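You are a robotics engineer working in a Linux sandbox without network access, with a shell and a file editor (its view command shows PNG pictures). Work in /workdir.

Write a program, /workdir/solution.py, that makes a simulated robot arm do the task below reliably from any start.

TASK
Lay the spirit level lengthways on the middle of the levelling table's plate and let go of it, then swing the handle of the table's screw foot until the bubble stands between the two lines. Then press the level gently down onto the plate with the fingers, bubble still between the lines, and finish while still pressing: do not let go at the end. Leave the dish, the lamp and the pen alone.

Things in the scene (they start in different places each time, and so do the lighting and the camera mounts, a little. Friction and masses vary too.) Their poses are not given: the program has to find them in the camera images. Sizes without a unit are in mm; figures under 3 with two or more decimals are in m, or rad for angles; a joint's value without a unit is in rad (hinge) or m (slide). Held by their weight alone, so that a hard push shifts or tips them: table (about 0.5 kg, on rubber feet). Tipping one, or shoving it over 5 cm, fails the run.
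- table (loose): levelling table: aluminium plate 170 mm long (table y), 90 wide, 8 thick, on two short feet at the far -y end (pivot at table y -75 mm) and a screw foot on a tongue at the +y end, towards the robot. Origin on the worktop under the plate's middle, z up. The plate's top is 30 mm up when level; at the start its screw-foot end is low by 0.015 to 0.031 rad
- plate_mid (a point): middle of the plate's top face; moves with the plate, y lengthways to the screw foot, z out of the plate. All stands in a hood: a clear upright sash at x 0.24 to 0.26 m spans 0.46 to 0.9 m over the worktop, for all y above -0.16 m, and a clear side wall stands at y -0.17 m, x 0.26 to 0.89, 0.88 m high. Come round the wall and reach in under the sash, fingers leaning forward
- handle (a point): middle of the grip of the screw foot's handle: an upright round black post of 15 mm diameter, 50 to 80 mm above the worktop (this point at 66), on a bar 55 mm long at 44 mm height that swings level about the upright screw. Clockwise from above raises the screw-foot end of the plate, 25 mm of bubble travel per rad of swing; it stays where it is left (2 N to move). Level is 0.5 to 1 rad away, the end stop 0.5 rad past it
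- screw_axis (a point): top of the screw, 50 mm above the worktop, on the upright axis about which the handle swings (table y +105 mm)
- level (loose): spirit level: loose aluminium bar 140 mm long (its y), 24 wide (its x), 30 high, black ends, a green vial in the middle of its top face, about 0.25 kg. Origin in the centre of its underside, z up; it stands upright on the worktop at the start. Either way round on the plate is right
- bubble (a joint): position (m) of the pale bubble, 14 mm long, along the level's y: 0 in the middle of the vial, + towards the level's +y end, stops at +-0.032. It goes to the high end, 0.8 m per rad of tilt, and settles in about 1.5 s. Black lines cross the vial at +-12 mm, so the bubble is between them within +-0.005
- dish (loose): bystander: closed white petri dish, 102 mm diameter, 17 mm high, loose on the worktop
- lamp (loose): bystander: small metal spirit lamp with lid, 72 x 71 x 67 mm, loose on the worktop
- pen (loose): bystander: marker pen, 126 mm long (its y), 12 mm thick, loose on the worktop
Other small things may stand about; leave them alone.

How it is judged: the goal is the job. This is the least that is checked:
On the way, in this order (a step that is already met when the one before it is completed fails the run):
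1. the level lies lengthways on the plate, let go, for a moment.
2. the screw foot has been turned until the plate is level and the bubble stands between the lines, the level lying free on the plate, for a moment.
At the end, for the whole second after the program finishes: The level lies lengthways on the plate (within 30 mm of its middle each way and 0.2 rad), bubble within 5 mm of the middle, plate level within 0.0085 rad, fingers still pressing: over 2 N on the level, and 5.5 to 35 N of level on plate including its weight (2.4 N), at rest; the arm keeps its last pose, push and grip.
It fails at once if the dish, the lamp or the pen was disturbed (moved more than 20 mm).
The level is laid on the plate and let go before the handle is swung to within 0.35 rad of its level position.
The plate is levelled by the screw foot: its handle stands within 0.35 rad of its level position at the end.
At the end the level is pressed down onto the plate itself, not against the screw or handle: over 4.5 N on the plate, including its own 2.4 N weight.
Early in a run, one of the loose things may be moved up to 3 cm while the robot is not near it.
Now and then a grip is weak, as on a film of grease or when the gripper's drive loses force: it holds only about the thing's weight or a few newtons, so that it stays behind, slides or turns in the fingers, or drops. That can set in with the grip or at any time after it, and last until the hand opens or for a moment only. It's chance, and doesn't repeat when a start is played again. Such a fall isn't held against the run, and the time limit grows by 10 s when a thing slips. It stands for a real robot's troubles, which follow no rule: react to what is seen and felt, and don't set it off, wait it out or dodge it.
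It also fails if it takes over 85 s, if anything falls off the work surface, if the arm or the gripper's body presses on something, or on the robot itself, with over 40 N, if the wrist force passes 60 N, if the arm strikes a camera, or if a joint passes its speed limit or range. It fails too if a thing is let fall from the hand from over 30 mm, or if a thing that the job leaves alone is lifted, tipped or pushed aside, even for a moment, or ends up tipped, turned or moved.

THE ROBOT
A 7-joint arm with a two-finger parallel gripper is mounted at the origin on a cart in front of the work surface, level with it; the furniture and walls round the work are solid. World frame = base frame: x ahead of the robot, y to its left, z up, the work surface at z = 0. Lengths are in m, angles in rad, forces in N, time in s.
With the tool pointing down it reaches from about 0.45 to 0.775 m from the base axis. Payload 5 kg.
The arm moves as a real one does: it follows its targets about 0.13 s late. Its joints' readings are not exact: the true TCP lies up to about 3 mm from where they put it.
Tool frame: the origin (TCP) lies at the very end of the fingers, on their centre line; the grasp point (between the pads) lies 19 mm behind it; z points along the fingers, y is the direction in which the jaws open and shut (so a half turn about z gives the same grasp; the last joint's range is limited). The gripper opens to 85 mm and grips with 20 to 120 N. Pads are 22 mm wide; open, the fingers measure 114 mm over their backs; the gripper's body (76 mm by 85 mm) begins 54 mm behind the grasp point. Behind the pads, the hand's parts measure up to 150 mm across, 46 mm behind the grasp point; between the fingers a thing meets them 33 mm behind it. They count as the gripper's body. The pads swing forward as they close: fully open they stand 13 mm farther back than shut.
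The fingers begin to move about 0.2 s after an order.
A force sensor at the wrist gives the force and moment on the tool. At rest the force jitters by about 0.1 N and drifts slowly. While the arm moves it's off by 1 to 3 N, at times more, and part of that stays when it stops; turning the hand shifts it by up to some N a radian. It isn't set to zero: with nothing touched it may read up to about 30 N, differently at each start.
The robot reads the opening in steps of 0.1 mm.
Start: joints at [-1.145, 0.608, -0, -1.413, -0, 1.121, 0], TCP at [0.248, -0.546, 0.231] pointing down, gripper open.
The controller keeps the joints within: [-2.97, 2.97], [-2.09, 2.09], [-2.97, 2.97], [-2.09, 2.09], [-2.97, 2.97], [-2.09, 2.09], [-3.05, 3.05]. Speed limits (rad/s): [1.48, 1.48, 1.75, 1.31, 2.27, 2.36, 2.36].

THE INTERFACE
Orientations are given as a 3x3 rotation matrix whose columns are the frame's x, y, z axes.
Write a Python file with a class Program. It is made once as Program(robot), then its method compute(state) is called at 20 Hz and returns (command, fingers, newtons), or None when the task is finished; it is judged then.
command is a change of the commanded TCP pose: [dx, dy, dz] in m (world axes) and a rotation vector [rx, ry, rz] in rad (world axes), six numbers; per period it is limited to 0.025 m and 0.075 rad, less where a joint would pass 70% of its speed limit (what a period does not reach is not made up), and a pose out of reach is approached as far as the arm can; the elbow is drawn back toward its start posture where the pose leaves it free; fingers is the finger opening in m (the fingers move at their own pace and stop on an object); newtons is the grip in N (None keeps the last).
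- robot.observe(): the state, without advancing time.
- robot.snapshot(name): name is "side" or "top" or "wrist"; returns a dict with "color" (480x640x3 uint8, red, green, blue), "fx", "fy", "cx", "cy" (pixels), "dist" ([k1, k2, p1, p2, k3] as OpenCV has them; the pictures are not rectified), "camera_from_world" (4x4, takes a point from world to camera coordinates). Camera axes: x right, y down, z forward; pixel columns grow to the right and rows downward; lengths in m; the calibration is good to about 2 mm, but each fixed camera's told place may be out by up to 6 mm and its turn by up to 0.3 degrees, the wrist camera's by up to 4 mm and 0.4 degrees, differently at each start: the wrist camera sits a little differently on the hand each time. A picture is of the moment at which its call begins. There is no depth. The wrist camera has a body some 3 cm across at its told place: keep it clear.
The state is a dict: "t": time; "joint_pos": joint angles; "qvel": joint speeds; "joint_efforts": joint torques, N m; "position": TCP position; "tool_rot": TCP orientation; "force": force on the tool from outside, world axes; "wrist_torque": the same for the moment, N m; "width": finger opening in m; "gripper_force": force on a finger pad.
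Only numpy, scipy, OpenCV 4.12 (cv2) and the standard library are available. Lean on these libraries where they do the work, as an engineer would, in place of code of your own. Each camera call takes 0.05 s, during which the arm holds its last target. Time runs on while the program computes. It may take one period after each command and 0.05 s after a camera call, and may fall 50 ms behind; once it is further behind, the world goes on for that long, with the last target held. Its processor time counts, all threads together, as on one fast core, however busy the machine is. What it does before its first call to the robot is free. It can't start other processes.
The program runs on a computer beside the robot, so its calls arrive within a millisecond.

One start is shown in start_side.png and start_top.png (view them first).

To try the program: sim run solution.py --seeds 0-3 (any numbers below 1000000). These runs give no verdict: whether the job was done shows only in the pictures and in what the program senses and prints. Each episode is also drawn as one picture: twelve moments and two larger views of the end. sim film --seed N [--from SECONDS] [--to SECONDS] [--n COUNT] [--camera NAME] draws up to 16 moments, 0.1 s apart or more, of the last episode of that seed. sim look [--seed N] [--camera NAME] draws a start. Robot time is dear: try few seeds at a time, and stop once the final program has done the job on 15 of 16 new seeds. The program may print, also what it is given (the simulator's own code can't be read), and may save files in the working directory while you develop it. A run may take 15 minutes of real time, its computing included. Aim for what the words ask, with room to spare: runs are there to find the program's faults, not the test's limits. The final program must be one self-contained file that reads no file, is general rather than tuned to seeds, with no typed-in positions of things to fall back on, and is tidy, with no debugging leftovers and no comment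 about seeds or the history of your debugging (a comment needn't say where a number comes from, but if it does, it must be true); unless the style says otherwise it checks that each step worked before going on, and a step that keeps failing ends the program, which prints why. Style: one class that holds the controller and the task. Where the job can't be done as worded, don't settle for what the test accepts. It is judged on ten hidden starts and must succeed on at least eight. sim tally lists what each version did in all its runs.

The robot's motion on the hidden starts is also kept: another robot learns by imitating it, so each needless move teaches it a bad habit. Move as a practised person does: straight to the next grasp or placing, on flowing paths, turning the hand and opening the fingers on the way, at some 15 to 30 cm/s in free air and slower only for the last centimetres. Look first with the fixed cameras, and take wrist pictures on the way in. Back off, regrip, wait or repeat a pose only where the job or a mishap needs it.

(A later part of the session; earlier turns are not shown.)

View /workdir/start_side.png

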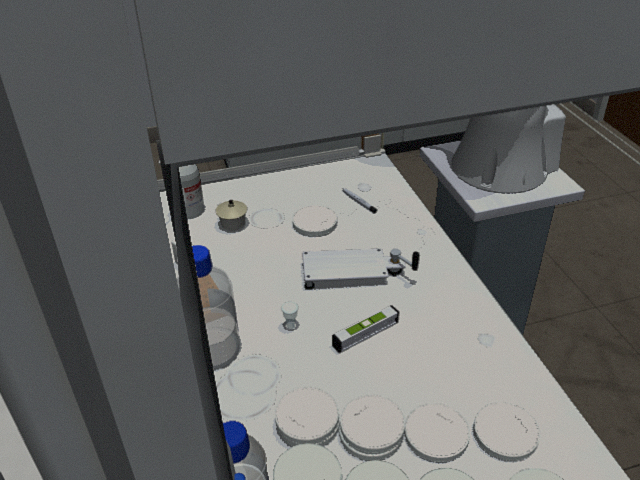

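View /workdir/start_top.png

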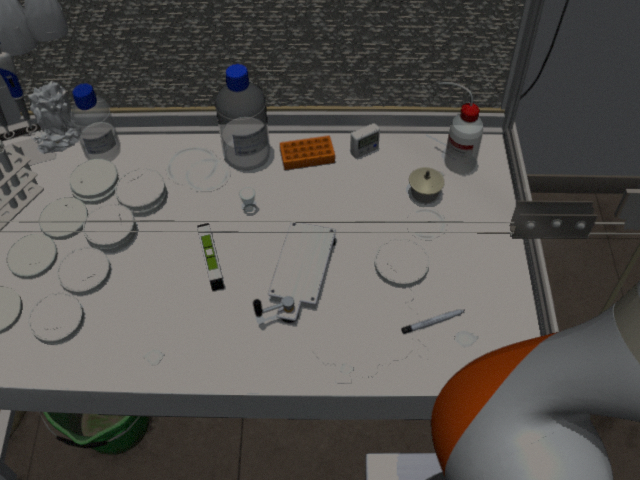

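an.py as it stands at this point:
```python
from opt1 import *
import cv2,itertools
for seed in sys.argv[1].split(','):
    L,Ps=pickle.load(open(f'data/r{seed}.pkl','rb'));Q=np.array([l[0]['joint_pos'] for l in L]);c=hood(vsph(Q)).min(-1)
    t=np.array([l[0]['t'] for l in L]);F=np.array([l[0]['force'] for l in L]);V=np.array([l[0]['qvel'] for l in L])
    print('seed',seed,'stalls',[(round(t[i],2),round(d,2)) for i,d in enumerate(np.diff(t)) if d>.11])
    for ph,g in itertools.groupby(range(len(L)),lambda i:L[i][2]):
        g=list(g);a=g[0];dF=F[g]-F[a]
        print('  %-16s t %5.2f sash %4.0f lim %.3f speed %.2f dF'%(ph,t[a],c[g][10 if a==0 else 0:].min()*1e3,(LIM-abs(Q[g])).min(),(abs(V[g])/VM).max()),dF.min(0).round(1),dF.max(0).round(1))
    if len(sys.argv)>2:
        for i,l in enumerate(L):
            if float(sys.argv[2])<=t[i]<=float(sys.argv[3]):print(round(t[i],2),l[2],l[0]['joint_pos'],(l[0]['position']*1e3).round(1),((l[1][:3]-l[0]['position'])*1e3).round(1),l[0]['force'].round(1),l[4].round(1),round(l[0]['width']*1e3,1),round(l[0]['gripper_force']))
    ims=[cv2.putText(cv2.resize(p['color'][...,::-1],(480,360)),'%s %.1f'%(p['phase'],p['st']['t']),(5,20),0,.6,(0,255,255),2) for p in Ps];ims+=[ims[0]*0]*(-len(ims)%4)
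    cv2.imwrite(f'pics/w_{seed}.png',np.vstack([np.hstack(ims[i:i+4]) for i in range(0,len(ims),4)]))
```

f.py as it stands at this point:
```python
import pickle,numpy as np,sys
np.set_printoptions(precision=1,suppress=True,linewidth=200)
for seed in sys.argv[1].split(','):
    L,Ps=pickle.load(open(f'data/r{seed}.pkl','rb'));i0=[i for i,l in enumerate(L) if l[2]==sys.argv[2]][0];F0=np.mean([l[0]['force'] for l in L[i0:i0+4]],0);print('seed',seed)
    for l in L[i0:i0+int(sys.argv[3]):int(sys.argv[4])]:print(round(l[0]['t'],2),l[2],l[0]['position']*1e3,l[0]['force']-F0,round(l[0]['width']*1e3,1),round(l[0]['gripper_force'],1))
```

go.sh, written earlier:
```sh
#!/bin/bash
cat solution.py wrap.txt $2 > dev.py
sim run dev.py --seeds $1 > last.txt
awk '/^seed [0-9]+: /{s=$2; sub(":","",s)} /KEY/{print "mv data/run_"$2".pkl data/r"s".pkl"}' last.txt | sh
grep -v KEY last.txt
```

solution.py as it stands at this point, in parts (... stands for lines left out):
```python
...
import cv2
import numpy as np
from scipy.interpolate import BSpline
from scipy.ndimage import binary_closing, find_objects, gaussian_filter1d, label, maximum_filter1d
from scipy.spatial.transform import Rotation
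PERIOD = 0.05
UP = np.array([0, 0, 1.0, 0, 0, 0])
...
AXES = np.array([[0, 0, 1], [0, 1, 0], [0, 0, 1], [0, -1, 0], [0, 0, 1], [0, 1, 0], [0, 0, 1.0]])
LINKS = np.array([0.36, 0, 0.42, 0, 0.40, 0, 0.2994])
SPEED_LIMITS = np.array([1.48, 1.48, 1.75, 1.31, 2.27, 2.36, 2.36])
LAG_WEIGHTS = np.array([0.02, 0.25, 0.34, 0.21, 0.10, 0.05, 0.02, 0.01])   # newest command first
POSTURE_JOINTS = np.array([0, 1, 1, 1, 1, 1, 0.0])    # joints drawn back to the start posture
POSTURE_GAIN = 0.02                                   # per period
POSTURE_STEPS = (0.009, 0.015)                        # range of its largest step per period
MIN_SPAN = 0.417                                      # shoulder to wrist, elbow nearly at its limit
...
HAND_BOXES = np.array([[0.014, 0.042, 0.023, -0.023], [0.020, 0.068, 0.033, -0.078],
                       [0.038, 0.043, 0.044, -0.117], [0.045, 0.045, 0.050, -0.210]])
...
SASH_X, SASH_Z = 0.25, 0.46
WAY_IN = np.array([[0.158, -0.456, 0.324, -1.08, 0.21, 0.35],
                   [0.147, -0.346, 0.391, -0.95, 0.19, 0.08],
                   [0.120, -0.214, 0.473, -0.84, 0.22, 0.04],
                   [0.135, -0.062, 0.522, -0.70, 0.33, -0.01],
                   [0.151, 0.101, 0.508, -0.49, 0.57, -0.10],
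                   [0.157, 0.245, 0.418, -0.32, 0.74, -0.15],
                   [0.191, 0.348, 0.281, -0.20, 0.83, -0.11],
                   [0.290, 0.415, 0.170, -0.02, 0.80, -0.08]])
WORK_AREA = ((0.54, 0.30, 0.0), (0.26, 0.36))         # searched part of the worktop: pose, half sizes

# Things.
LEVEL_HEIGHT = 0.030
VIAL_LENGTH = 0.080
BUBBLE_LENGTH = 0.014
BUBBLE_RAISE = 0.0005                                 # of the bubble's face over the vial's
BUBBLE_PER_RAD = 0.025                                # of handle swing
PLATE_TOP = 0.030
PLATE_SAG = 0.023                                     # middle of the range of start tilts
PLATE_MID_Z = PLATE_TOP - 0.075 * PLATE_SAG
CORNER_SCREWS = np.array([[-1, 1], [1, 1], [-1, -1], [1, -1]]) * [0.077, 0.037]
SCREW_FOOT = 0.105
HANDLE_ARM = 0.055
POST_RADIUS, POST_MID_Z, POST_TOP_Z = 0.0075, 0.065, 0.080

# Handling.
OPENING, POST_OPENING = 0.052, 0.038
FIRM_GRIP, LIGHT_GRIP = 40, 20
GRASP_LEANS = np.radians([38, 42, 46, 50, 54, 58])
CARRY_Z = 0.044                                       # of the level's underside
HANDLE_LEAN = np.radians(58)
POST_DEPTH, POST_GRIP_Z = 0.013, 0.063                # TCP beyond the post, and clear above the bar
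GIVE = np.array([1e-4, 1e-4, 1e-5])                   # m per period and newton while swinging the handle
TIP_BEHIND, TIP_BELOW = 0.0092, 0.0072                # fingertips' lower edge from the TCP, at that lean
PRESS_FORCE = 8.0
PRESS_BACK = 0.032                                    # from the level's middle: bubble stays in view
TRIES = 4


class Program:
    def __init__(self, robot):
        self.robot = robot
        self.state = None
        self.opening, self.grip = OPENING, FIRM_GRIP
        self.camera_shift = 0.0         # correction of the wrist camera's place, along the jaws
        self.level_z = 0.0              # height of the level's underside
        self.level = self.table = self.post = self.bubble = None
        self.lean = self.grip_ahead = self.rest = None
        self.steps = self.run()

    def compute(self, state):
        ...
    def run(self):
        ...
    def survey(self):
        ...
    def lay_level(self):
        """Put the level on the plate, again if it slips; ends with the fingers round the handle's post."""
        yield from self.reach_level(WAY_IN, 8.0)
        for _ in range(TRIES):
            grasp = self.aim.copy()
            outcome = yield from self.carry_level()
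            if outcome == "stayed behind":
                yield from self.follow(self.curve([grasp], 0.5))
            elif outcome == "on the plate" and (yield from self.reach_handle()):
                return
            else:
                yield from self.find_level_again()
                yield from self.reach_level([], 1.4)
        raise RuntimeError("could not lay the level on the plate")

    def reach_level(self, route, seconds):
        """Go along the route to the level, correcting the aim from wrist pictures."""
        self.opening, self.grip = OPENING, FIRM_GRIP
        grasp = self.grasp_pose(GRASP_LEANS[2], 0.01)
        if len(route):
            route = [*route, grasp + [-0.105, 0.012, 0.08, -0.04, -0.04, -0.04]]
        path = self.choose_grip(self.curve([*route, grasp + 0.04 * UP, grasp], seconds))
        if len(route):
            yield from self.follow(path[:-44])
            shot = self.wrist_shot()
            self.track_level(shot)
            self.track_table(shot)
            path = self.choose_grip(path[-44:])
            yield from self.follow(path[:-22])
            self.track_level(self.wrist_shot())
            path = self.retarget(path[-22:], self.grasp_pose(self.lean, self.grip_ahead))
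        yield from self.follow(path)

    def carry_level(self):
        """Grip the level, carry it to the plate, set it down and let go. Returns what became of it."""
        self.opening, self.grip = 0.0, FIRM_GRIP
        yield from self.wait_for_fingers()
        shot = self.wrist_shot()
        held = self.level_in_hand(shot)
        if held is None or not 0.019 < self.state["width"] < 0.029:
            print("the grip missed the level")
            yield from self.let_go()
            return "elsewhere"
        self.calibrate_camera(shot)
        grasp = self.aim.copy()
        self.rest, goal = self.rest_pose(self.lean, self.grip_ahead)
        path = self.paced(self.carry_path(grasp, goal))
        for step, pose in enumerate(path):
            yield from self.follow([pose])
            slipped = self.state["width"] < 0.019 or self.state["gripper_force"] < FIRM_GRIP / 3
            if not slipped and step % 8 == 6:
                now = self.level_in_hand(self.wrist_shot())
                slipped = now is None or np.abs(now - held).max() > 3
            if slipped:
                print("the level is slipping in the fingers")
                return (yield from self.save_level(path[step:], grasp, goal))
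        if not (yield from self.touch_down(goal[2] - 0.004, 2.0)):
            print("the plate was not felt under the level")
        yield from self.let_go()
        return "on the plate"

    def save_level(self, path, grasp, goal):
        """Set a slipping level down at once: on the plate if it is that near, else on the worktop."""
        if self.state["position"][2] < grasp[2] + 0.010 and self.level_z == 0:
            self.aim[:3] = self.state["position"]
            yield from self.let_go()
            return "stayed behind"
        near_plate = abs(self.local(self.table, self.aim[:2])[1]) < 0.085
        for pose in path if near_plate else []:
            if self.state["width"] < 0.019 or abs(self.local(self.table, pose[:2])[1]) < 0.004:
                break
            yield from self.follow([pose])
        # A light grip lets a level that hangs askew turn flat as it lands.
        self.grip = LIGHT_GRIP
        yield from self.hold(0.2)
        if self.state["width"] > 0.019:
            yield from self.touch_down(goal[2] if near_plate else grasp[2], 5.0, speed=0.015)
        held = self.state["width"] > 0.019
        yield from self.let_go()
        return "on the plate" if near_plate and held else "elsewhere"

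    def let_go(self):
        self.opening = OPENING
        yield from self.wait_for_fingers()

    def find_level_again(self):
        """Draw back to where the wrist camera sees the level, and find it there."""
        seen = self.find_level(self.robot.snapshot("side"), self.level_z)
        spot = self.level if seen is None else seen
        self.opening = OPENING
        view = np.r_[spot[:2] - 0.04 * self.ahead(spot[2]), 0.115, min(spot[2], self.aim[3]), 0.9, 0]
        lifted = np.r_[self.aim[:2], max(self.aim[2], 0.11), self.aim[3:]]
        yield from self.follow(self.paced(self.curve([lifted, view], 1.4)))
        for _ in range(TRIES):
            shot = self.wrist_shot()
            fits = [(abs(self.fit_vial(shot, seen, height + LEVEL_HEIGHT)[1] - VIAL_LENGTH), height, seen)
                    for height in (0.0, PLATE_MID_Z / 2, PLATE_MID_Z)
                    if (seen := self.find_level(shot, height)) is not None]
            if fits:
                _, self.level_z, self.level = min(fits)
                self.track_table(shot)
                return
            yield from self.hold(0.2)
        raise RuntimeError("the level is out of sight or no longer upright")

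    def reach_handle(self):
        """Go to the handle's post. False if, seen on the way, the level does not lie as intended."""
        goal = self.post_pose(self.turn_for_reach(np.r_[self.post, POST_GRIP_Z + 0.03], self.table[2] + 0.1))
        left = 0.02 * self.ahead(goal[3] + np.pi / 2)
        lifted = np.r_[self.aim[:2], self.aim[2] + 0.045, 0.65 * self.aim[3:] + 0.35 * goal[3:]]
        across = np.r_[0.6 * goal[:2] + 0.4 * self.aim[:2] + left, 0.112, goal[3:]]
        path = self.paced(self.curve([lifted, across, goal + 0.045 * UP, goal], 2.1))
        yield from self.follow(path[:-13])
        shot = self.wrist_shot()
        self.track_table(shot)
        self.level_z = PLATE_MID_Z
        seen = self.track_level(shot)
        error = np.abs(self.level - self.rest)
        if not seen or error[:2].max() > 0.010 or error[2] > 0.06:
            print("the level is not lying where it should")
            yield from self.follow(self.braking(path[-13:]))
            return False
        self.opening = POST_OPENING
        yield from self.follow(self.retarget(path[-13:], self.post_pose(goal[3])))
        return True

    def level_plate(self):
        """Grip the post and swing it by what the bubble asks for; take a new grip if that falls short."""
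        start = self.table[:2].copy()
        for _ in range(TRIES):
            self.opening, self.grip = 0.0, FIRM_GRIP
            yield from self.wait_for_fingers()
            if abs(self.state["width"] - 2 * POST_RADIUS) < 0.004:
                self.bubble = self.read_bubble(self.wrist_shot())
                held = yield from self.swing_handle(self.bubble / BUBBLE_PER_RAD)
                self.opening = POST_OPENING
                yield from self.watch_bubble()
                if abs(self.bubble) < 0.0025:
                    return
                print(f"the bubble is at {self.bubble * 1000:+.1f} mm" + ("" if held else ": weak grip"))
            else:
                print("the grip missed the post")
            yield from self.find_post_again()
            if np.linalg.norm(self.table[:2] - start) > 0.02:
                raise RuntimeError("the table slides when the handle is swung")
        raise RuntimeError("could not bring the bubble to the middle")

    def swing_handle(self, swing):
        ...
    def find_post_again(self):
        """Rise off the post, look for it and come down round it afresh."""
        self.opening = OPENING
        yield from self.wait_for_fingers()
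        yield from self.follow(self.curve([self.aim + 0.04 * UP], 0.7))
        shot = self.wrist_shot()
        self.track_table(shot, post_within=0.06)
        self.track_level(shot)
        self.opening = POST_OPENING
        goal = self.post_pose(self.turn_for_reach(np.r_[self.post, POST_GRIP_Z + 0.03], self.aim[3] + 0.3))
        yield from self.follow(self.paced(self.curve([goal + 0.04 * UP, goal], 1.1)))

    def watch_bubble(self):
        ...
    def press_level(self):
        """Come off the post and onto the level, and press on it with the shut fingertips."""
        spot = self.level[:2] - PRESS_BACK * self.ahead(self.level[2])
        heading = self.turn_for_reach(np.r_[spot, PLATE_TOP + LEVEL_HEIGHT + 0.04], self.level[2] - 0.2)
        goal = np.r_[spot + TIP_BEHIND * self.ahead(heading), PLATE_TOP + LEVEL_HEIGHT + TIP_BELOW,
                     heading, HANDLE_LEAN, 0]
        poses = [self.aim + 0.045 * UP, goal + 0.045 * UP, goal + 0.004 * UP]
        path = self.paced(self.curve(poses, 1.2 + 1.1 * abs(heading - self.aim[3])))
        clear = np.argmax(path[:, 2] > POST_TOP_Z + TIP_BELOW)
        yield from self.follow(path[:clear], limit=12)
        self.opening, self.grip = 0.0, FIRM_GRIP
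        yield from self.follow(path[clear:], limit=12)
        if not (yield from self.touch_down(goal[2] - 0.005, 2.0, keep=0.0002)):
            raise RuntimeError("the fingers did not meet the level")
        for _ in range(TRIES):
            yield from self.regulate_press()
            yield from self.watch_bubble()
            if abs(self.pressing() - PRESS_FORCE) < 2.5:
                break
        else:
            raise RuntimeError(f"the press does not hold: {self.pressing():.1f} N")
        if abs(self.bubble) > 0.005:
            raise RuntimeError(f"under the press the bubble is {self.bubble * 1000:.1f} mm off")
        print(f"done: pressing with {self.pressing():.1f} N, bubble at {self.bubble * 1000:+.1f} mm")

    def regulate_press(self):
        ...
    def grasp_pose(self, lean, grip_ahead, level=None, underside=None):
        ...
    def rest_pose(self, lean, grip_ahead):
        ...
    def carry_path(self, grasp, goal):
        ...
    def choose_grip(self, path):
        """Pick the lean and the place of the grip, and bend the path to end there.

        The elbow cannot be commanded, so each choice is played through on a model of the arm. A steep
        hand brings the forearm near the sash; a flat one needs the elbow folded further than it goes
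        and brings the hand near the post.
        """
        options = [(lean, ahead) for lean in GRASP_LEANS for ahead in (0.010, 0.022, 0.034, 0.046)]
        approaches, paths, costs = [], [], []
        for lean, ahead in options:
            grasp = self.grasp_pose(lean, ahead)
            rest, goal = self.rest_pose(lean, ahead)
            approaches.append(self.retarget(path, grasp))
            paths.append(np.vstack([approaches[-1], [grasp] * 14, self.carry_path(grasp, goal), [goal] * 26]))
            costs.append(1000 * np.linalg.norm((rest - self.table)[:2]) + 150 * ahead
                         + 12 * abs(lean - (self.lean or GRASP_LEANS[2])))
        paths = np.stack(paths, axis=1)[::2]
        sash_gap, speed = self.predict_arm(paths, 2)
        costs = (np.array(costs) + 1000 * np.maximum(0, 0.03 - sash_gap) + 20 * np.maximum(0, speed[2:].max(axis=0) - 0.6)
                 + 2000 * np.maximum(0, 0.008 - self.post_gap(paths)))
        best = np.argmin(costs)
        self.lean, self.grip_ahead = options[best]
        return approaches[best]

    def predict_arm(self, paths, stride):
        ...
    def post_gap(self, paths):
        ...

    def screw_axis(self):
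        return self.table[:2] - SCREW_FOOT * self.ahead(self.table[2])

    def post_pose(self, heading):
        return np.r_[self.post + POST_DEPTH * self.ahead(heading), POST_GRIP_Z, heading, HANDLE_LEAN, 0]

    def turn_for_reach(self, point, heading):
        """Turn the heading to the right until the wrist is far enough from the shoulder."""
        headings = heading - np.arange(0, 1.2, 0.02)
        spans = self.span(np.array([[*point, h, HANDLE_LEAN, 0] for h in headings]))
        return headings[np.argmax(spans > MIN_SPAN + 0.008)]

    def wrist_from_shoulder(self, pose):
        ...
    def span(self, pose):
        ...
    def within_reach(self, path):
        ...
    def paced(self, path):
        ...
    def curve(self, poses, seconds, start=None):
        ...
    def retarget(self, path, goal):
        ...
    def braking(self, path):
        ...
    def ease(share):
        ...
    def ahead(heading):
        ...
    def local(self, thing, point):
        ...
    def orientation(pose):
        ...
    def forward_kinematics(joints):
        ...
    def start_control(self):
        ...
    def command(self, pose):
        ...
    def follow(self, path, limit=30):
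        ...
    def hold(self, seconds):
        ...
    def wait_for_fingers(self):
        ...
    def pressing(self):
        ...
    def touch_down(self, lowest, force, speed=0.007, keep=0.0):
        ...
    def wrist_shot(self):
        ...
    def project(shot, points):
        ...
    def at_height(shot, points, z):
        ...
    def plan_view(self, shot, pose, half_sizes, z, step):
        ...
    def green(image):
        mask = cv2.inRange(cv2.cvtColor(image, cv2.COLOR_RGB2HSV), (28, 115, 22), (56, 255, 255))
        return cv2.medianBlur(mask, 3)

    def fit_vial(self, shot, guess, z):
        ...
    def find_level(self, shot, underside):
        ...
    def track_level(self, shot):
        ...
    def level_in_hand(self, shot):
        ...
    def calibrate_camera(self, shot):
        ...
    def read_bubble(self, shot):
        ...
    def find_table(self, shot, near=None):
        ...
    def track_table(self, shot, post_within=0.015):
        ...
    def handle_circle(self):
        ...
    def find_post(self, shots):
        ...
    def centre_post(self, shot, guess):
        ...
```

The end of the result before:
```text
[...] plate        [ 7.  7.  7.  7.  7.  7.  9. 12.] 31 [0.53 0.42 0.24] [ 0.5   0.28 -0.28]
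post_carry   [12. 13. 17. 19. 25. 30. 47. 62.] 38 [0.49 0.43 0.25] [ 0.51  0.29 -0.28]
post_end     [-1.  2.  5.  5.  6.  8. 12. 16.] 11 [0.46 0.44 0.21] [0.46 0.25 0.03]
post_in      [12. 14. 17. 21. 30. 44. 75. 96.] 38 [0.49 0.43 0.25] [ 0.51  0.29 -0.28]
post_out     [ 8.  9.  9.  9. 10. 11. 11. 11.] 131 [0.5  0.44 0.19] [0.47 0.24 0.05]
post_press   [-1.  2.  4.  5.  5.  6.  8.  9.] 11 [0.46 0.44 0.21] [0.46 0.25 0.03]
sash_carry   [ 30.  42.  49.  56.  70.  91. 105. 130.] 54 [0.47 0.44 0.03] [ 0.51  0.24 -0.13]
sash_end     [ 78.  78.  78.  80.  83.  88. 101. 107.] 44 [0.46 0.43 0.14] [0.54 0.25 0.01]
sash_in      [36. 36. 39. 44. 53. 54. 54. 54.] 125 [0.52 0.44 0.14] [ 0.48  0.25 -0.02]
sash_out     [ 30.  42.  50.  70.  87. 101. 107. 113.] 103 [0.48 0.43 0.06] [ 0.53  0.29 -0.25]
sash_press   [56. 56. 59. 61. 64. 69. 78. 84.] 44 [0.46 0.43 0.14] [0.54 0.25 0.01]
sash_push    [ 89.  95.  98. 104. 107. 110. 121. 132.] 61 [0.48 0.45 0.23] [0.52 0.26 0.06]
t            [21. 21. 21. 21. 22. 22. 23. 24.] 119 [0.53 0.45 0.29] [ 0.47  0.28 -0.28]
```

```bash
cd /workdir; python3 - <<'E'
s=open('solution.py').read()
def rep(a,b,n=1):
    global s
    assert s.count(a)==n,a
    s=s.replace(a,b)
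rep("TIP_BEHIND, TIP_BELOW = 0.0092, 0.0072 ","PRESS_LEAN = np.radians(51)\nTIP_BEHIND, TIP_BELOW = 0.0100, 0.0060 ")
rep("heading, HANDLE_LEAN, 0]\n        poses","heading, PRESS_LEAN, 0]\n        poses")
rep("self.turn_for_reach(np.r_[spot, PLATE_TOP + LEVEL_HEIGHT + 0.04], self.level[2] - 0.2)","self.turn_for_reach([*spot, PLATE_TOP + LEVEL_HEIGHT + 0.04], self.level[2] - 0.2, PRESS_LEAN)")
rep("self.post_pose(self.turn_for_reach(np.r_[self.post, POST_GRIP_Z + 0.03], self.table[2] + 0.1))","self.post_approach(self.table[2] + 0.1)")
rep("self.post_pose(self.turn_for_reach(np.r_[self.post, POST_GRIP_Z + 0.03], self.aim[3] + 0.3))","self.post_approach(self.aim[3] + 0.3)")
rep("    def turn_for_reach(self, point, heading):",'''    def post_approach(self, heading):
        """Pose round the post, heading as near the given way as can be reached."""
        return self.post_pose(self.turn_for_reach([*self.post, POST_GRIP_Z + 0.03], heading, HANDLE_LEAN))

    def turn_for_reach(self, point, heading, lean):''')
rep("[*point, h, HANDLE_LEAN, 0]","[*point, h, lean, 0]")
rep("PRESS_BACK = 0.032","PRESS_BACK = 0.030")
open('solution.py','w').write(s)
E
python3 mock.py 120 | grep -E "press|end"; ./go.sh 0,3,5,6; python3 an.py 0,3,5,6 | grep -E "seed|swing|touch|press|level_plate"; python3 f.py 0 level_plate 70 2
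```

```text
-speed_end   [-42. -40. -37. -34. -31. -27. -22. -13.] 70 [0.48 0.45 0.11] [ 0.54  0.28 -0.13]
-speed_press [-509. -508. -507. -505. -502. -496. -422. -360.] 33 [0.49 0.44 0.32] [ 0.48  0.27 -0.16]
lim_end      [ 60.  60.  61.  66.  70.  86. 210. 279.] 112 [0.46 0.45 0.28] [ 0.46  0.24 -0.12]
lim_press    [ 58.  59.  59.  65.  69.  85. 208. 278.] 112 [0.46 0.45 0.28] [ 0.46  0.24 -0.12]
post_end     [ 7.  8.  8. 10. 13. 14. 17. 24.] 11 [0.46 0.44 0.21] [0.46 0.25 0.03]
post_press   [4. 4. 4. 5. 5. 6. 7. 8.] 42 [0.52 0.44 0.3 ] [0.52 0.25 0.05]
sash_end     [34. 34. 36. 43. 46. 51. 61. 66.] 82 [0.53 0.45 0.08] [0.54 0.26 0.04]
sash_press   [26. 27. 29. 32. 37. 42. 54. 58.] 82 [0.53 0.45 0.08] [0.54 0.26 0.04]
seed 0: ran (23.92 s, 0.07 s of it while the program computed)
  peaks (forces smoothed over 0.04 s; joint_speed as a share of its limit): {'wrist_N': 8.79, 'joint_speed': 0.5}
  printed:
    0.00 survey [0.5256 0.4474 0.1889] [ 0.5133  0.2569 -0.266 ] [0.3864 0.3332]
    0.00 grip 46 0.01
    5.97 table [ 0.5078  0.2535 -0.2574] post [0.3853 0.3316] True level [0.5268 0.457  0.2004]
    5.97 grip 46 0.01
    8.78 cam shift -0.0017
    12.12 in hand [(234, 194), (234, 194), (234, 194), (234, 194), (234, 194), (234, 194), (234, 194)]
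    13.97 table [ 0.5076  0.2548 -0.2634] post [0.3856 0.3337] False level [0.5289 0.4565 0.1968]
    15.12 bubble 22.33 [ 0.5073  0.2553 -0.2578] rel [-0.0004  0.0004] 0.006
    18.02 bubble 0.63 [ 0.5111  0.2543 -0.2583] rel [0.0035 0.0004] 0.005
    18.27 bubble 0.39 [ 0.5111  0.2543 -0.259 ] rel [0.0035 0.0004] 0.004
    22.23 no level
    22.23 bubble -0.01 [ 0.5111  0.2543 -0.259 ] rel [0.0035 0.0004] 0.004
    22.48 no level
    22.48 bubble 0.24 [ 0.5111  0.2543 -0.259 ] rel [0.0035 0.0004] 0.004
    done: pressing with 8.1 N, bubble at +0.2 mm
    22.48 final side table [ 0.5098  0.2602 -0.2428] first [ 0.5108  0.2625 -0.2636] level [ 0.5129  0.2617 -0.2965]
seed 3: ran (23.54 s, 0.14 s of it while the program computed)
  peaks (forces smoothed over 0.04 s; joint_speed as a share of its limit): {'wrist_N': 9.82, 'joint_speed': 0.46}
  printed:
    0.00 survey [0.4842 0.4366 0.2579] [ 0.4664  0.2477 -0.081 ] [0.3483 0.3095]
    0.00 grip 38 0.034
    6.04 table [ 0.4667  0.2508 -0.0765] post [0.3504 0.3138] True level [0.4629 0.4395 0.2619]
    6.04 grip 38 0.034
    8.84 cam shift -0.0005
    12.09 in hand [(292, 240), (292, 240), (292, 240), (292, 240), (292, 240), (291, 239), (292, 239)]
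    14.59 table [ 0.4657  0.2515 -0.0862] post [0.35   0.3157] False level [0.4639 0.4398 0.2641]
    15.74 bubble 13.49 [ 0.4667  0.25   -0.0858] rel [ 0.0011 -0.0015] 0.0
    17.99 bubble 0.83 [ 0.4694  0.2486 -0.0849] rel [ 0.0039 -0.0026] 0.001
    18.24 bubble 0.48 [ 0.4693  0.2487 -0.0862] rel [ 0.0038 -0.0025] -0.0
    21.84 no level
    21.84 bubble -0.75 [ 0.4693  0.2487 -0.0862] rel [ 0.0038 -0.0025] -0.0
    22.09 no level
    22.09 bubble -0.75 [ 0.4693  0.2487 -0.0862] rel [ 0.0038 -0.0025] -0.0
    done: pressing with 8.0 N, bubble at -0.7 mm
    22.09 final side table [ 0.4655  0.2445 -0.0601] first [ 0.4643  0.2468 -0.0801] level [ 0.4663  0.2454 -0.1166]
seed 5: ran (22.87 s, 0.12 s of it while the program computed)
  peaks (forces smoothed over 0.04 s; joint_speed as a share of its limit): {'wrist_N': 9.36, 'joint_speed': 0.46}
  printed:
    0.00 survey [0.4794 0.4349 0.0154] [ 0.523   0.2787 -0.1789] [0.4159 0.3522]
    0.00 grip 38 0.022
    6.02 table [ 0.5289  0.277  -0.178 ] post [0.4181 0.3516] True level [0.5019 0.4198 0.0126]
    6.02 grip 42 0.022
    8.82 cam shift -0.0015
    12.02 in hand [(261, 214), (261, 214), (261, 214), (261, 214), (261, 214), (261, 214), (261, 214)]
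    13.87 table [ 0.5283  0.2794 -0.1771] post [0.4175 0.3539] False level [0.5023 0.4211 0.0178]
    15.02 bubble 13.11 [ 0.5299  0.2775 -0.1818] rel [ 0.0019 -0.0016] -0.005
    17.22 bubble 0.54 [ 0.5319  0.273  -0.1926] rel [ 0.0046 -0.0057] -0.016
    17.47 bubble -0.06 [ 0.5318  0.273  -0.1912] rel [ 0.0046 -0.0057] -0.014
    17.72 bubble -0.06 [ 0.5318  0.273  -0.1912] rel [ 0.0046 -0.0057] -0.014
    21.17 no level
    21.17 bubble -1.01 [ 0.5318  0.273  -0.1912] rel [ 0.0046 -0.0057] -0.014
    21.42 no level
    21.42 bubble -1.01 [ 0.5318  0.273  -0.1912] rel [ 0.0046 -0.0057] -0.014
    done: pressing with 8.1 N, bubble at -1.0 mm
    21.42 final side table [ 0.5255  0.2766 -0.1416] first [ 0.5243  0.2794 -0.1753] level [ 0.526   0.2765 -0.1829]
seed 6: ran (24.83 s, 0.13 s of it while the program computed)
  peaks (forces smoothed over 0.04 s; joint_speed as a share of its limit): {'wrist_N': 8.5, 'joint_speed': 0.5}
  printed:
    0.00 survey [0.5018 0.4506 0.2376] [ 0.5045  0.2605 -0.1536] [0.3672 0.3201]
    0.00 grip 46 0.01
    6.03 table [ 0.5019  0.2553 -0.145 ] post [0.3667 0.317 ] True level [0.48   0.4365 0.2402]
    6.03 grip 46 0.01
    8.83 cam shift -0.0017
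    12.18 in hand [(234, 193), (234, 193), (234, 193), (234, 193), (234, 193), (234, 193), (234, 193)]
    14.28 table [ 0.5016  0.2567 -0.1462] post [0.3666 0.3186] False level [0.4817 0.4362 0.2441]
    15.43 bubble 24.57 [ 0.5008  0.2564 -0.1486] rel [-0.0008 -0.0004] -0.002
    18.48 bubble 1.26 [ 0.5044  0.2543 -0.1349] rel [ 0.0031 -0.0019] 0.011
    18.73 bubble 1.02 [ 0.5044  0.2542 -0.1363] rel [ 0.0031 -0.0021] 0.01
    23.13 no level
    23.13 bubble -0.01 [ 0.5044  0.2542 -0.1363] rel [ 0.0031 -0.0021] 0.01
    23.38 no level
    23.38 bubble -0.01 [ 0.5044  0.2542 -0.1363] rel [ 0.0031 -0.0021] 0.01
    done: pressing with 8.1 N, bubble at -0.0 mm
    23.38 final side table [ 0.5025  0.2601 -0.1324] first [ 0.5037  0.2633 -0.1662] level [ 0.5045  0.2604 -0.1599]
seed 0 drawn, picture: /workdir/pics/film_34_0.png
seed 3 drawn, picture: /workdir/pics/film_34_3.png
seed 5 drawn, picture: /workdir/pics/film_34_5.png
seed 6 drawn, picture: /workdir/pics/film_34_6.png
4 run
seed 0 stalls [(np.float64(0.0), np.float64(0.22))]
  touch_down       t 11.53 sash  104 lim 0.102 speed 0.02 dF [-0.3 -0.1  0. ] [0.4 0.4 2.8]
  level_plate      t 14.68 sash  136 lim 0.066 speed 0.05 dF [-1.8 -0.5  0. ] [0.3 0.  3.3]
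  swing_handle     t 15.12 sash  113 lim 0.070 speed 0.39 dF [-0.4 -0.7 -3. ] [6.5 3.2 4.9]
  press_level      t 18.27 sash   39 lim 0.166 speed 0.50 dF [-3.8 -0.  -0.8] [0.5 1.4 1.2]
  touch_down       t 20.27 sash   52 lim 0.166 speed 0.04 dF [-1.6  0.   0. ] [0.1 0.6 5.1]
  regulate_press   t 20.98 sash   55 lim 0.168 speed 0.03 dF [ 0.  -0.3 -4.2] [1.9 0.2 0. ]
seed 3 stalls [(np.float64(0.0), np.float64(0.29))]
  touch_down       t 11.59 sash   77 lim 0.011 speed 0.01 dF [-0.  0. -0.] [0.7 0.3 3.4]
  level_plate      t 15.29 sash  138 lim 0.066 speed 0.07 dF [-1.8 -0.1 -0.1] [0.7 0.4 3.4]
  swing_handle     t 15.74 sash  123 lim 0.069 speed 0.30 dF [-1.  -0.4 -2.9] [2.4 2.4 3.1]
  press_level      t 18.24 sash   53 lim 0.060 speed 0.42 dF [-0.8 -0.8 -0.6] [0.5 0.9 0.8]
  touch_down       t 19.94 sash   61 lim 0.061 speed 0.05 dF [-0.6 -0.1 -0.1] [0.5 0.2 4.8]
  regulate_press   t 20.64 sash   64 lim 0.064 speed 0.02 dF [ 0.  -0.6 -4.7] [2. 0. 0.]
seed 5 stalls [(np.float64(0.0), np.float64(0.27))]
  touch_down       t 11.57 sash   59 lim 0.189 speed 0.01 dF [-0.4 -0.2  0. ] [0.1 0.2 3.5]
  level_plate      t 14.57 sash  134 lim 0.076 speed 0.08 dF [-2.4 -1.1  0. ] [0.1 0.  3.2]
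  swing_handle     t 15.02 sash  127 lim 0.079 speed 0.35 dF [ 0.  -1.5 -1.6] [2.1 3.4 2.9]
  press_level      t 17.72 sash   38 lim 0.197 speed 0.34 dF [-1.1 -1.8 -1.2] [0.5 0.8 1.6]
  touch_down       t 19.22 sash   51 lim 0.197 speed 0.06 dF [-1.9 -0.   0. ] [0.  0.6 6.5]
  regulate_press   t 19.92 sash   53 lim 0.201 speed 0.03 dF [ 0.  -0.2 -4.4] [2.  0.2 0. ]
seed 6 stalls [(np.float64(0.0), np.float64(0.28))]
  touch_down       t 11.58 sash  124 lim 0.039 speed 0.01 dF [-0.7  0.  -0. ] [0.  0.4 3.5]
  level_plate      t 14.98 sash  137 lim 0.067 speed 0.09 dF [-2.1 -0.   0. ] [0.6 1.2 3. ]
  swing_handle     t 15.43 sash  112 lim 0.070 speed 0.40 dF [ 0.  -1.8 -2.5] [8.2 2.8 4.9]
  press_level      t 18.73 sash   40 lim 0.069 speed 0.50 dF [-2.8 -0.1 -0.8] [0.3 2.1 0.8]
  touch_down       t 21.18 sash   50 lim 0.069 speed 0.03 dF [-0.1 -0.1  0. ] [0.3 0.3 3.1]
  regulate_press   t 21.88 sash   53 lim 0.072 speed 0.03 dF [-0.  -0.  -3.3] [1.2 0.4 0. ]
seed 0
14.68 level_plate [398.6 330.7  67. ] [-0.   0.1 -0.4] 38.0 0.0
14.78 level_plate [398.4 330.7  64.1] [ 0.2 -0.1  0.1] 38.0 0.0
14.88 level_plate [398.3 330.7  63.3] [ 0.1 -0.1  0.3] 38.0 0.0
14.97 level_plate [398.3 330.8  63.1] [0.2 0.  0.4] 24.7 0.0
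15.07 level_plate [398.3 330.8  63.1] [-1.8 -0.3  2.9] 12.9 39.4
15.22 swing_handle [398.3 330.8  63.1] [-1.7 -0.4  3. ] 12.9 39.4
15.32 swing_handle [398.2 330.8  63.1] [-1.5 -0.4  2.1] 12.9 39.3
15.43 swing_handle [398.4 330.8  63.1] [-1.8 -0.2  2.3] 12.9 39.4
15.53 swing_handle [398.9 330.9  63.1] [-1.5 -0.7  2.3] 12.9 39.3
15.62 swing_handle [400.  331.1  63. ] [-0.2 -0.6  3. ] 12.9 39.4
15.72 swing_handle [401.5 331.3  63.1] [-0.2 -0.6  3.8] 12.9 39.4
15.82 swing_handle [403.4 331.5  63.1] [-0.5 -0.1  4.4] 12.9 39.5
15.93 swing_handle [405.7 331.6  63.1] [-0.3  1.3  5.3] 12.9 39.6
16.02 swing_handle [408.2 331.7  63.2] [-0.2  1.7  7.1] 12.9 39.7
16.12 swing_handle [410.9 331.6  63.2] [0.4 2.8 7.3] 12.9 39.8
16.23 swing_handle [413.7 331.4  63.3] [1.  2.7 7.5] 12.9 39.8
16.32 swing_handle [416.6 331.1  63.3] [1.7 2.1 7.6] 12.9 39.7
16.43 swing_handle [419.5 330.5  63.4] [1.8 1.6 7.2] 12.9 39.7
16.52 swing_handle [422.4 329.8  63.5] [2.9 2.8 6.8] 12.9 39.6
16.62 swing_handle [425.2 329.   63.6] [3.6 2.3 5.5] 12.9 39.6
16.73 swing_handle [427.8 328.   63.7] [4.2 1.9 4.6] 12.9 39.5
16.82 swing_handle [430.3 326.9  63.8] [4.7 0.8 4.2] 12.9 39.4
16.93 swing_handle [432.7 325.8  63.9] [4.8 0.1 2.7] 12.9 39.3
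17.02 swing_handle [434.8 324.6  64. ] [4.2 0.6 2.6] 12.9 39.3
17.12 swing_handle [436.6 323.5  64.1] [4.2 0.8 2.1] 12.9 39.3
17.23 swing_handle [437.9 322.5  64.1] [4.2 0.1 0.7] 12.9 39.2
17.32 swing_handle [438.9 321.8  64.1] [ 3.6 -0.1  0.1] 12.9 39.2
17.43 watch_bubble [439.6 321.4  64.2] [ 3.5 -0.5 -0.2] 12.9 39.2
17.52 watch_bubble [439.8 321.3  64.2] [ 3.2 -0.6 -0.2] 12.9 39.1
17.62 watch_bubble [439.8 321.3  64.2] [ 3.4 -0.6 -0.4] 12.9 39.1
17.73 watch_bubble [439.8 321.3  64.2] [ 4.  -0.5  0.2] 26.3 0.0
17.82 watch_bubble [439.8 321.3  64.2] [ 4.3 -0.7  0.2] 37.9 0.0
17.93 watch_bubble [439.8 321.3  64.2] [ 4.1 -0.5  0.2] 38.0 0.0
18.02 watch_bubble [439.8 321.3  64.2] [ 4.3 -0.5  0.4] 38.0 0.0
18.18 watch_bubble [439.8 321.3  64.2] [ 4.3 -0.5  0.2] 38.0 0.0
```

```bash
cd /workdir; python3 - <<'E'
import pickle,cv2,numpy as np
rows=[]
for seed in (0,3,6):
    L,Ps=pickle.load(open(f'data/r{seed}.pkl','rb'))
    sel=[[p for p in Ps if p['phase']==ph][0] for ph in('reach_handle','level_plate','watch_bubble')]
    rows.append(np.hstack([p['color'][...,::-1] for p in sel]))
cv2.imwrite('pics/x.png',np.vstack(rows))
E
```

View /workdir/pics/x.png

View /workdir/pics/film_34_6.png

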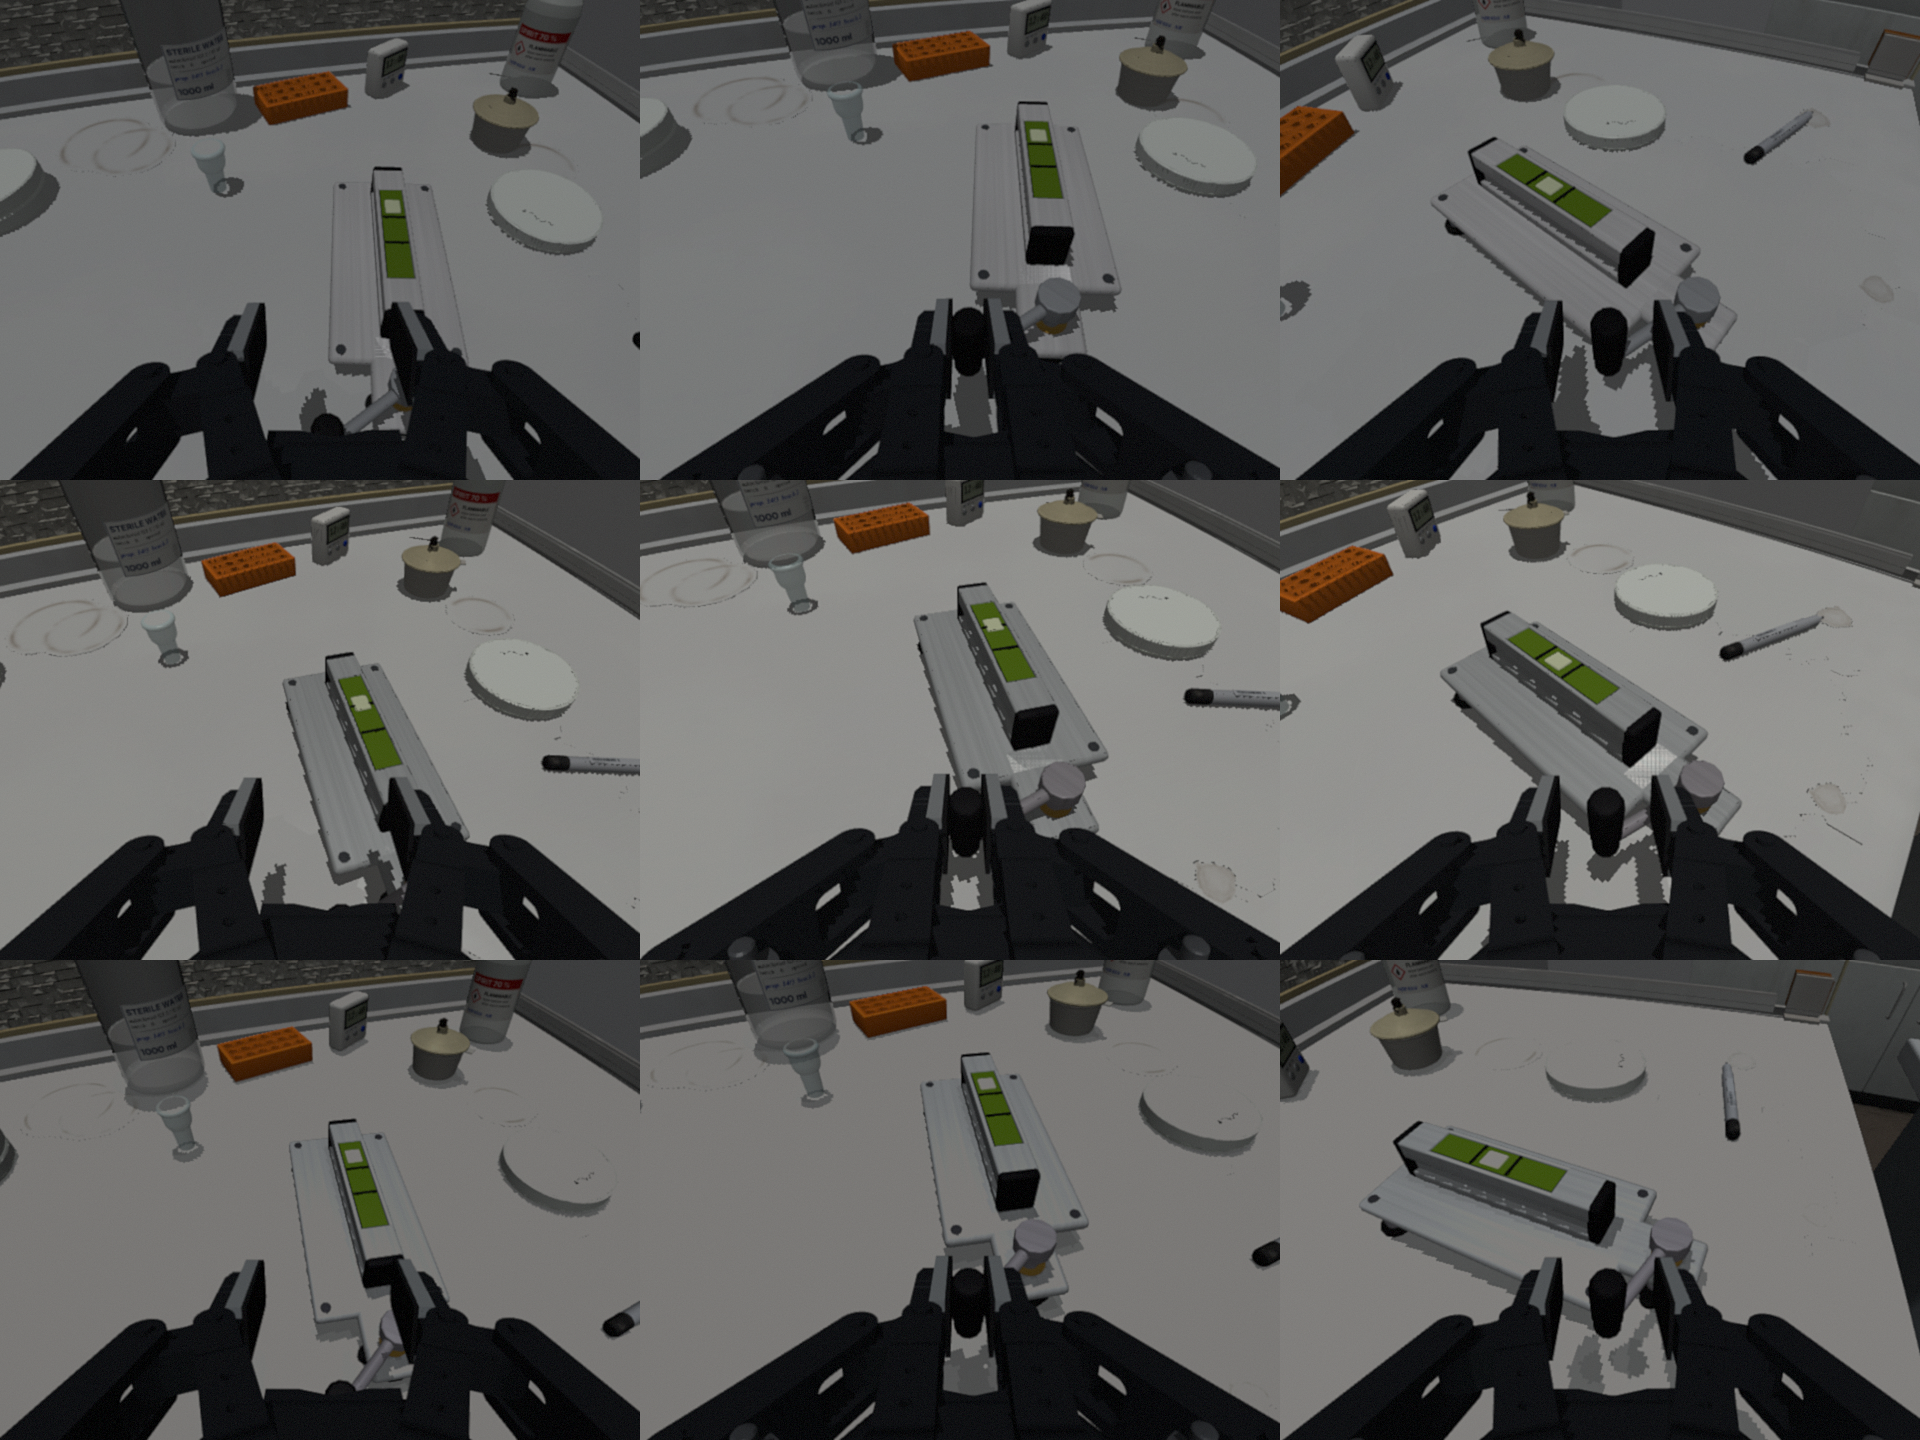

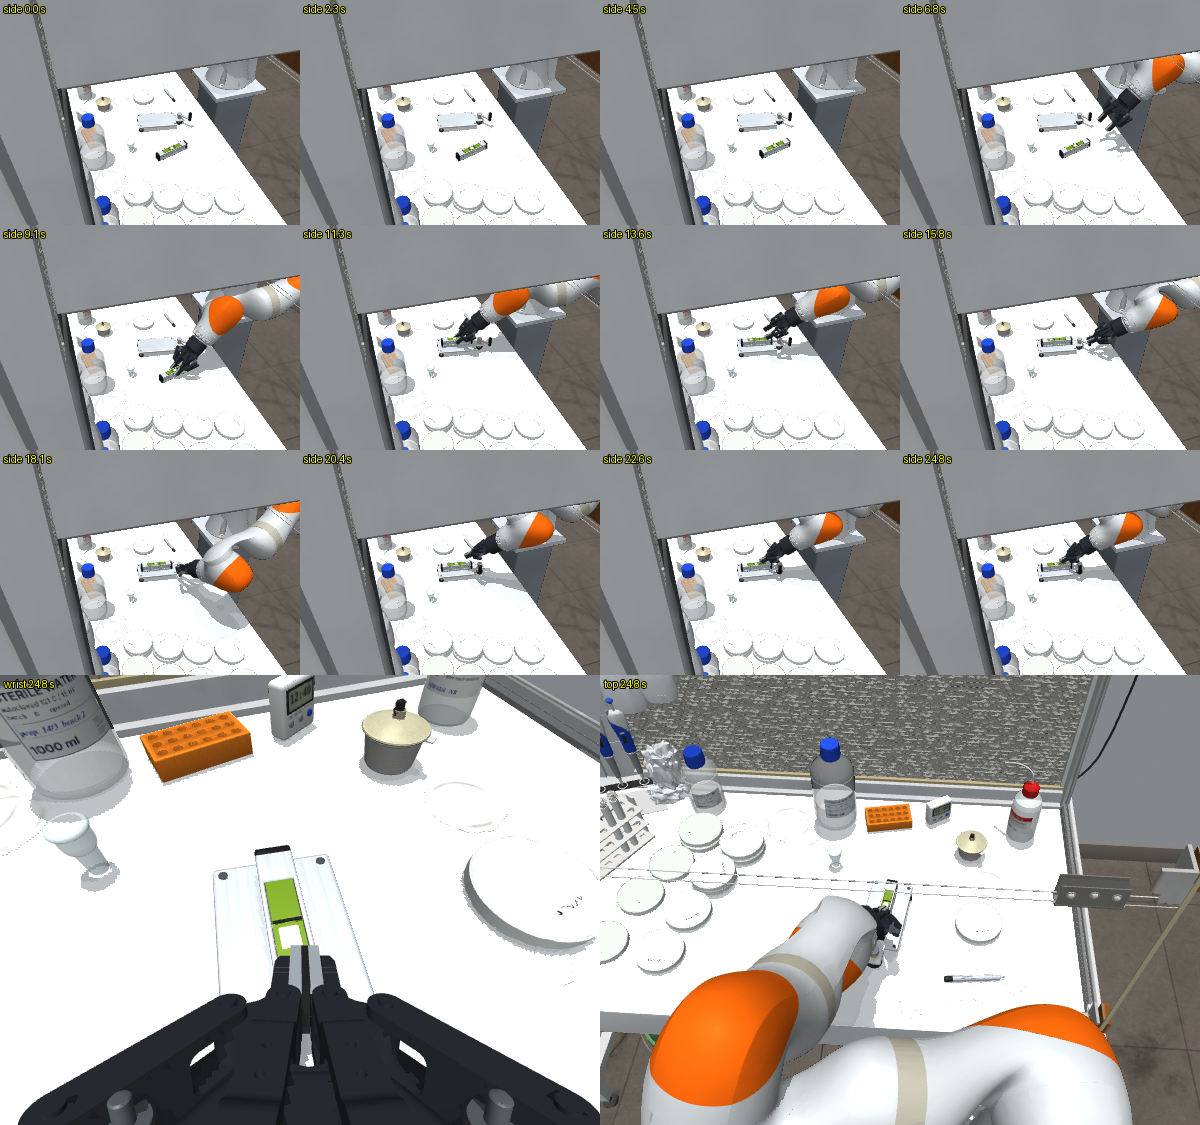

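```bash
cd /workdir; python3 - <<'E'
s=open('solution.py').read()
def rep(a,b,n=1):
    global s
    assert s.count(a)==n,a
    s=s.replace(a,b)
def between(a,b,new):
    global s
    i=s.index(a);j=s.index(b,i);s=s[:i]+new+s[j:]
between("    def save_level(","    def let_go(",'''    def save_level(self, path, grasp, goal):
        """Set a slipping level down at once: on the plate if it is over it, else clear of its edge."""
        here = np.r_[self.state["position"], self.aim[3:]]
        if np.linalg.norm((here - grasp)[:3]) < 0.010:
            self.aim = here
            yield from self.let_go()
            return "stayed behind"
        aside = self.local(self.table, here[:2])[1]
        over_plate = abs(aside) < 0.05
        if over_plate:
            spot = np.r_[goal[:2], here[2], goal[3:]]
        else:
            back = max(0.0, 0.10 - aside) / max(self.local(self.table, grasp[:2])[1] - aside, 0.01)
            spot = here + min(back, 1.0) * (grasp - here) * [1, 1, 0, 1, 1, 1]
        for pose in self.curve([spot], 0.2 + 9 * np.linalg.norm((spot - self.aim)[:2])):
            if not self.holds_level():
                break
            yield from self.follow([pose])
        # A light grip lets a level that hangs askew turn flat as it lands.
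        self.grip = LIGHT_GRIP
        yield from self.hold(0.15)
        if self.holds_level():
            yield from self.touch_down(goal[2] if over_plate else grasp[2] - self.level_z, 6.0, speed=0.015)
        placed = over_plate and self.holds_level()
        self.level = np.r_[self.aim[:2] - self.grip_ahead * self.ahead(self.aim[3]), self.aim[3]]
        yield from self.let_go()
        return "on the plate" if placed else "elsewhere"

    def holds_level(self):
        return abs(self.state["width"] - LEVEL_WIDTH) < 0.005

''')
rep("save_level(path[step:], grasp, goal)","save_level(grasp, goal)")
rep("def save_level(self, path, grasp, goal)","def save_level(self, grasp, goal)")
rep('''not 0.019 < self.state["width"] < 0.029:''',"not self.holds_level():")
rep('''slipped = self.state["width"] < 0.019 or''',"slipped = not self.holds_level() or")
rep("LEVEL_HEIGHT = 0.030","LEVEL_HEIGHT, LEVEL_WIDTH = 0.030, 0.024")
rep('''        path = self.paced(self.carry_path(grasp, goal))
        for step, pose in enumerate(path):''','''        for step, pose in enumerate(self.paced(self.carry_path(grasp, goal))):''')
rep("path[:-13]","path[:-6]");rep("path[-13:]","path[-6:]",2)
rep('''        yield from self.follow(path[:-6])
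''','''        yield from self.follow(path[:-12])
        self.opening = NARROW_OPENING
        yield from self.follow(path[-12:-6])
''')
rep('''        self.opening = POST_OPENING
        yield from self.follow(self.retarget(''','''        yield from self.follow(self.retarget(''')
s=s.replace("POST_OPENING","NARROW_OPENING")
rep("1e-4, 1e-4, 1e-5","1e-4, 1e-4, 2e-5")
rep("(28, 115, 22)","(28, 95, 26)")
rep('''        self.opening, self.grip = OPENING, FIRM_GRIP
        grasp = self.grasp_pose(GRASP''','''        self.opening = OPENING if len(route) else NARROW_OPENING
        grasp = self.grasp_pose(GRASP''')
rep('''                 + 2000 * np.maximum(0, 0.008 - self.post_gap(paths)))
        best = np.argmin(costs)
''','''                 + 2000 * np.maximum(0, 0.008 - self.post_gap(paths))
                 + 4000 * np.maximum(0, MIN_SPAN - self.span(np.array(approaches)[:, -1])))
        best = np.argmin(costs)
        if sash_gap[best] < -0.02:
            raise RuntimeError("the level cannot be laid on the plate without the arm meeting the sash")
''')
rep('''        seen = self.find_level(self.robot.snapshot("side"), self.level_z)
        spot = self.level if seen is None else seen
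        self.opening = OPENING
        view = np.r_[spot[:2] - 0.04 * self.ahead(spot[2]), 0.115, min(spot[2], self.aim[3]), 0.9, 0]
''','''        seen = self.find_level(self.robot.snapshot("side"), PLATE_MID_Z / 2)
        spot = self.level if seen is None else seen
        self.opening = OPENING
        point = [*(spot[:2] - 0.055 * self.ahead(spot[2])), 0.115]
        view = np.r_[point, self.turn_for_reach(point, min(spot[2], 0.3), PRESS_LEAN), PRESS_LEAN, 0]
''')
open('solution.py','w').write(s)
E
cat > inj.txt <<'E'

Logged = Program
class Program(Logged):
    """fault injection for testing the recovery branches"""
    def compute(s, st):
        c=super().compute(st)
        if c is None: return c
        m=s.mode=s.key%1 if not hasattr(s,'mode') else s.mode
        lat=DROP.get(s.key)
        if lat is not None and s.phase=='carry_level' and not hasattr(s,'t_drop') and s.local(s.table,st['position'][:2])[1]<lat:
            s.t_drop=st['t']; s.note('INJECT drop')
        if hasattr(s,'t_drop') and st['t']<s.t_drop+.25: c=(c[0],.030,c[2])
        return c
    def swing_handle(s,a):
        s.phase='swing_handle'
        k=SCALE.get(s.key,1) if not hasattr(s,'swung') else 1; s.swung=1
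        return (yield from Base.swing_handle(s,a*k))
DROP={2977925:.15,846478:.04}
SCALE={2977925:.55,846478:1.35}
E
./go.sh 0,1 inj.txt; python3 an.py 0,1
```

```text
seed 0: ran (1.62 s, 0.12 s of it while the program computed)
  peaks (forces smoothed over 0.04 s; joint_speed as a share of its limit): {'wrist_N': 0.03, 'joint_speed': 0.0}
  printed:
    0.00 survey [0.5257 0.4474 0.1909] [ 0.5133  0.2569 -0.266 ] [0.3864 0.3332]
    stopped at 0.0 s: the level cannot be laid on the plate without the arm meeting the sash
    0.00 final side table [ 0.5106  0.2628 -0.267 ] first [ 0.5108  0.2625 -0.2636] level [0.5333 0.479  0.1889]
seed 1: ran (1.55 s, 0.05 s of it while the program computed)
  peaks (forces smoothed over 0.04 s; joint_speed as a share of its limit): {'wrist_N': 0.03, 'joint_speed': 0.0}
  printed:
    0.00 survey [0.4809 0.4554 0.1924] [0.4975 0.2889 0.0342] [0.3731 0.3368]
    stopped at 0.0 s: the level cannot be laid on the plate without the arm meeting the sash
    0.00 final side table [0.4995 0.2854 0.0348] first [0.4992 0.2846 0.0303] level [0.4954 0.4782 0.1925]
2 run
seed 0 stalls []
Traceback (most recent call last):
  File "/workdir/an.py", line 9, in <module>
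    print('  %-16s t %5.2f sash %4.0f lim %.3f speed %.2f dF'%(ph,t[a],c[g][10 if a==0 else 0:].min()*1e3,(LIM-abs(Q[g])).min(),(abs(V[g])/VM).max()),dF.min(0).round(1),dF.max(0).round(1))
                                                                       ~~~~~~~~~~~~~~~~~~~~~~~~~~~~^^
ValueError: zero-size array to reduction operation minimum which has no identity
```

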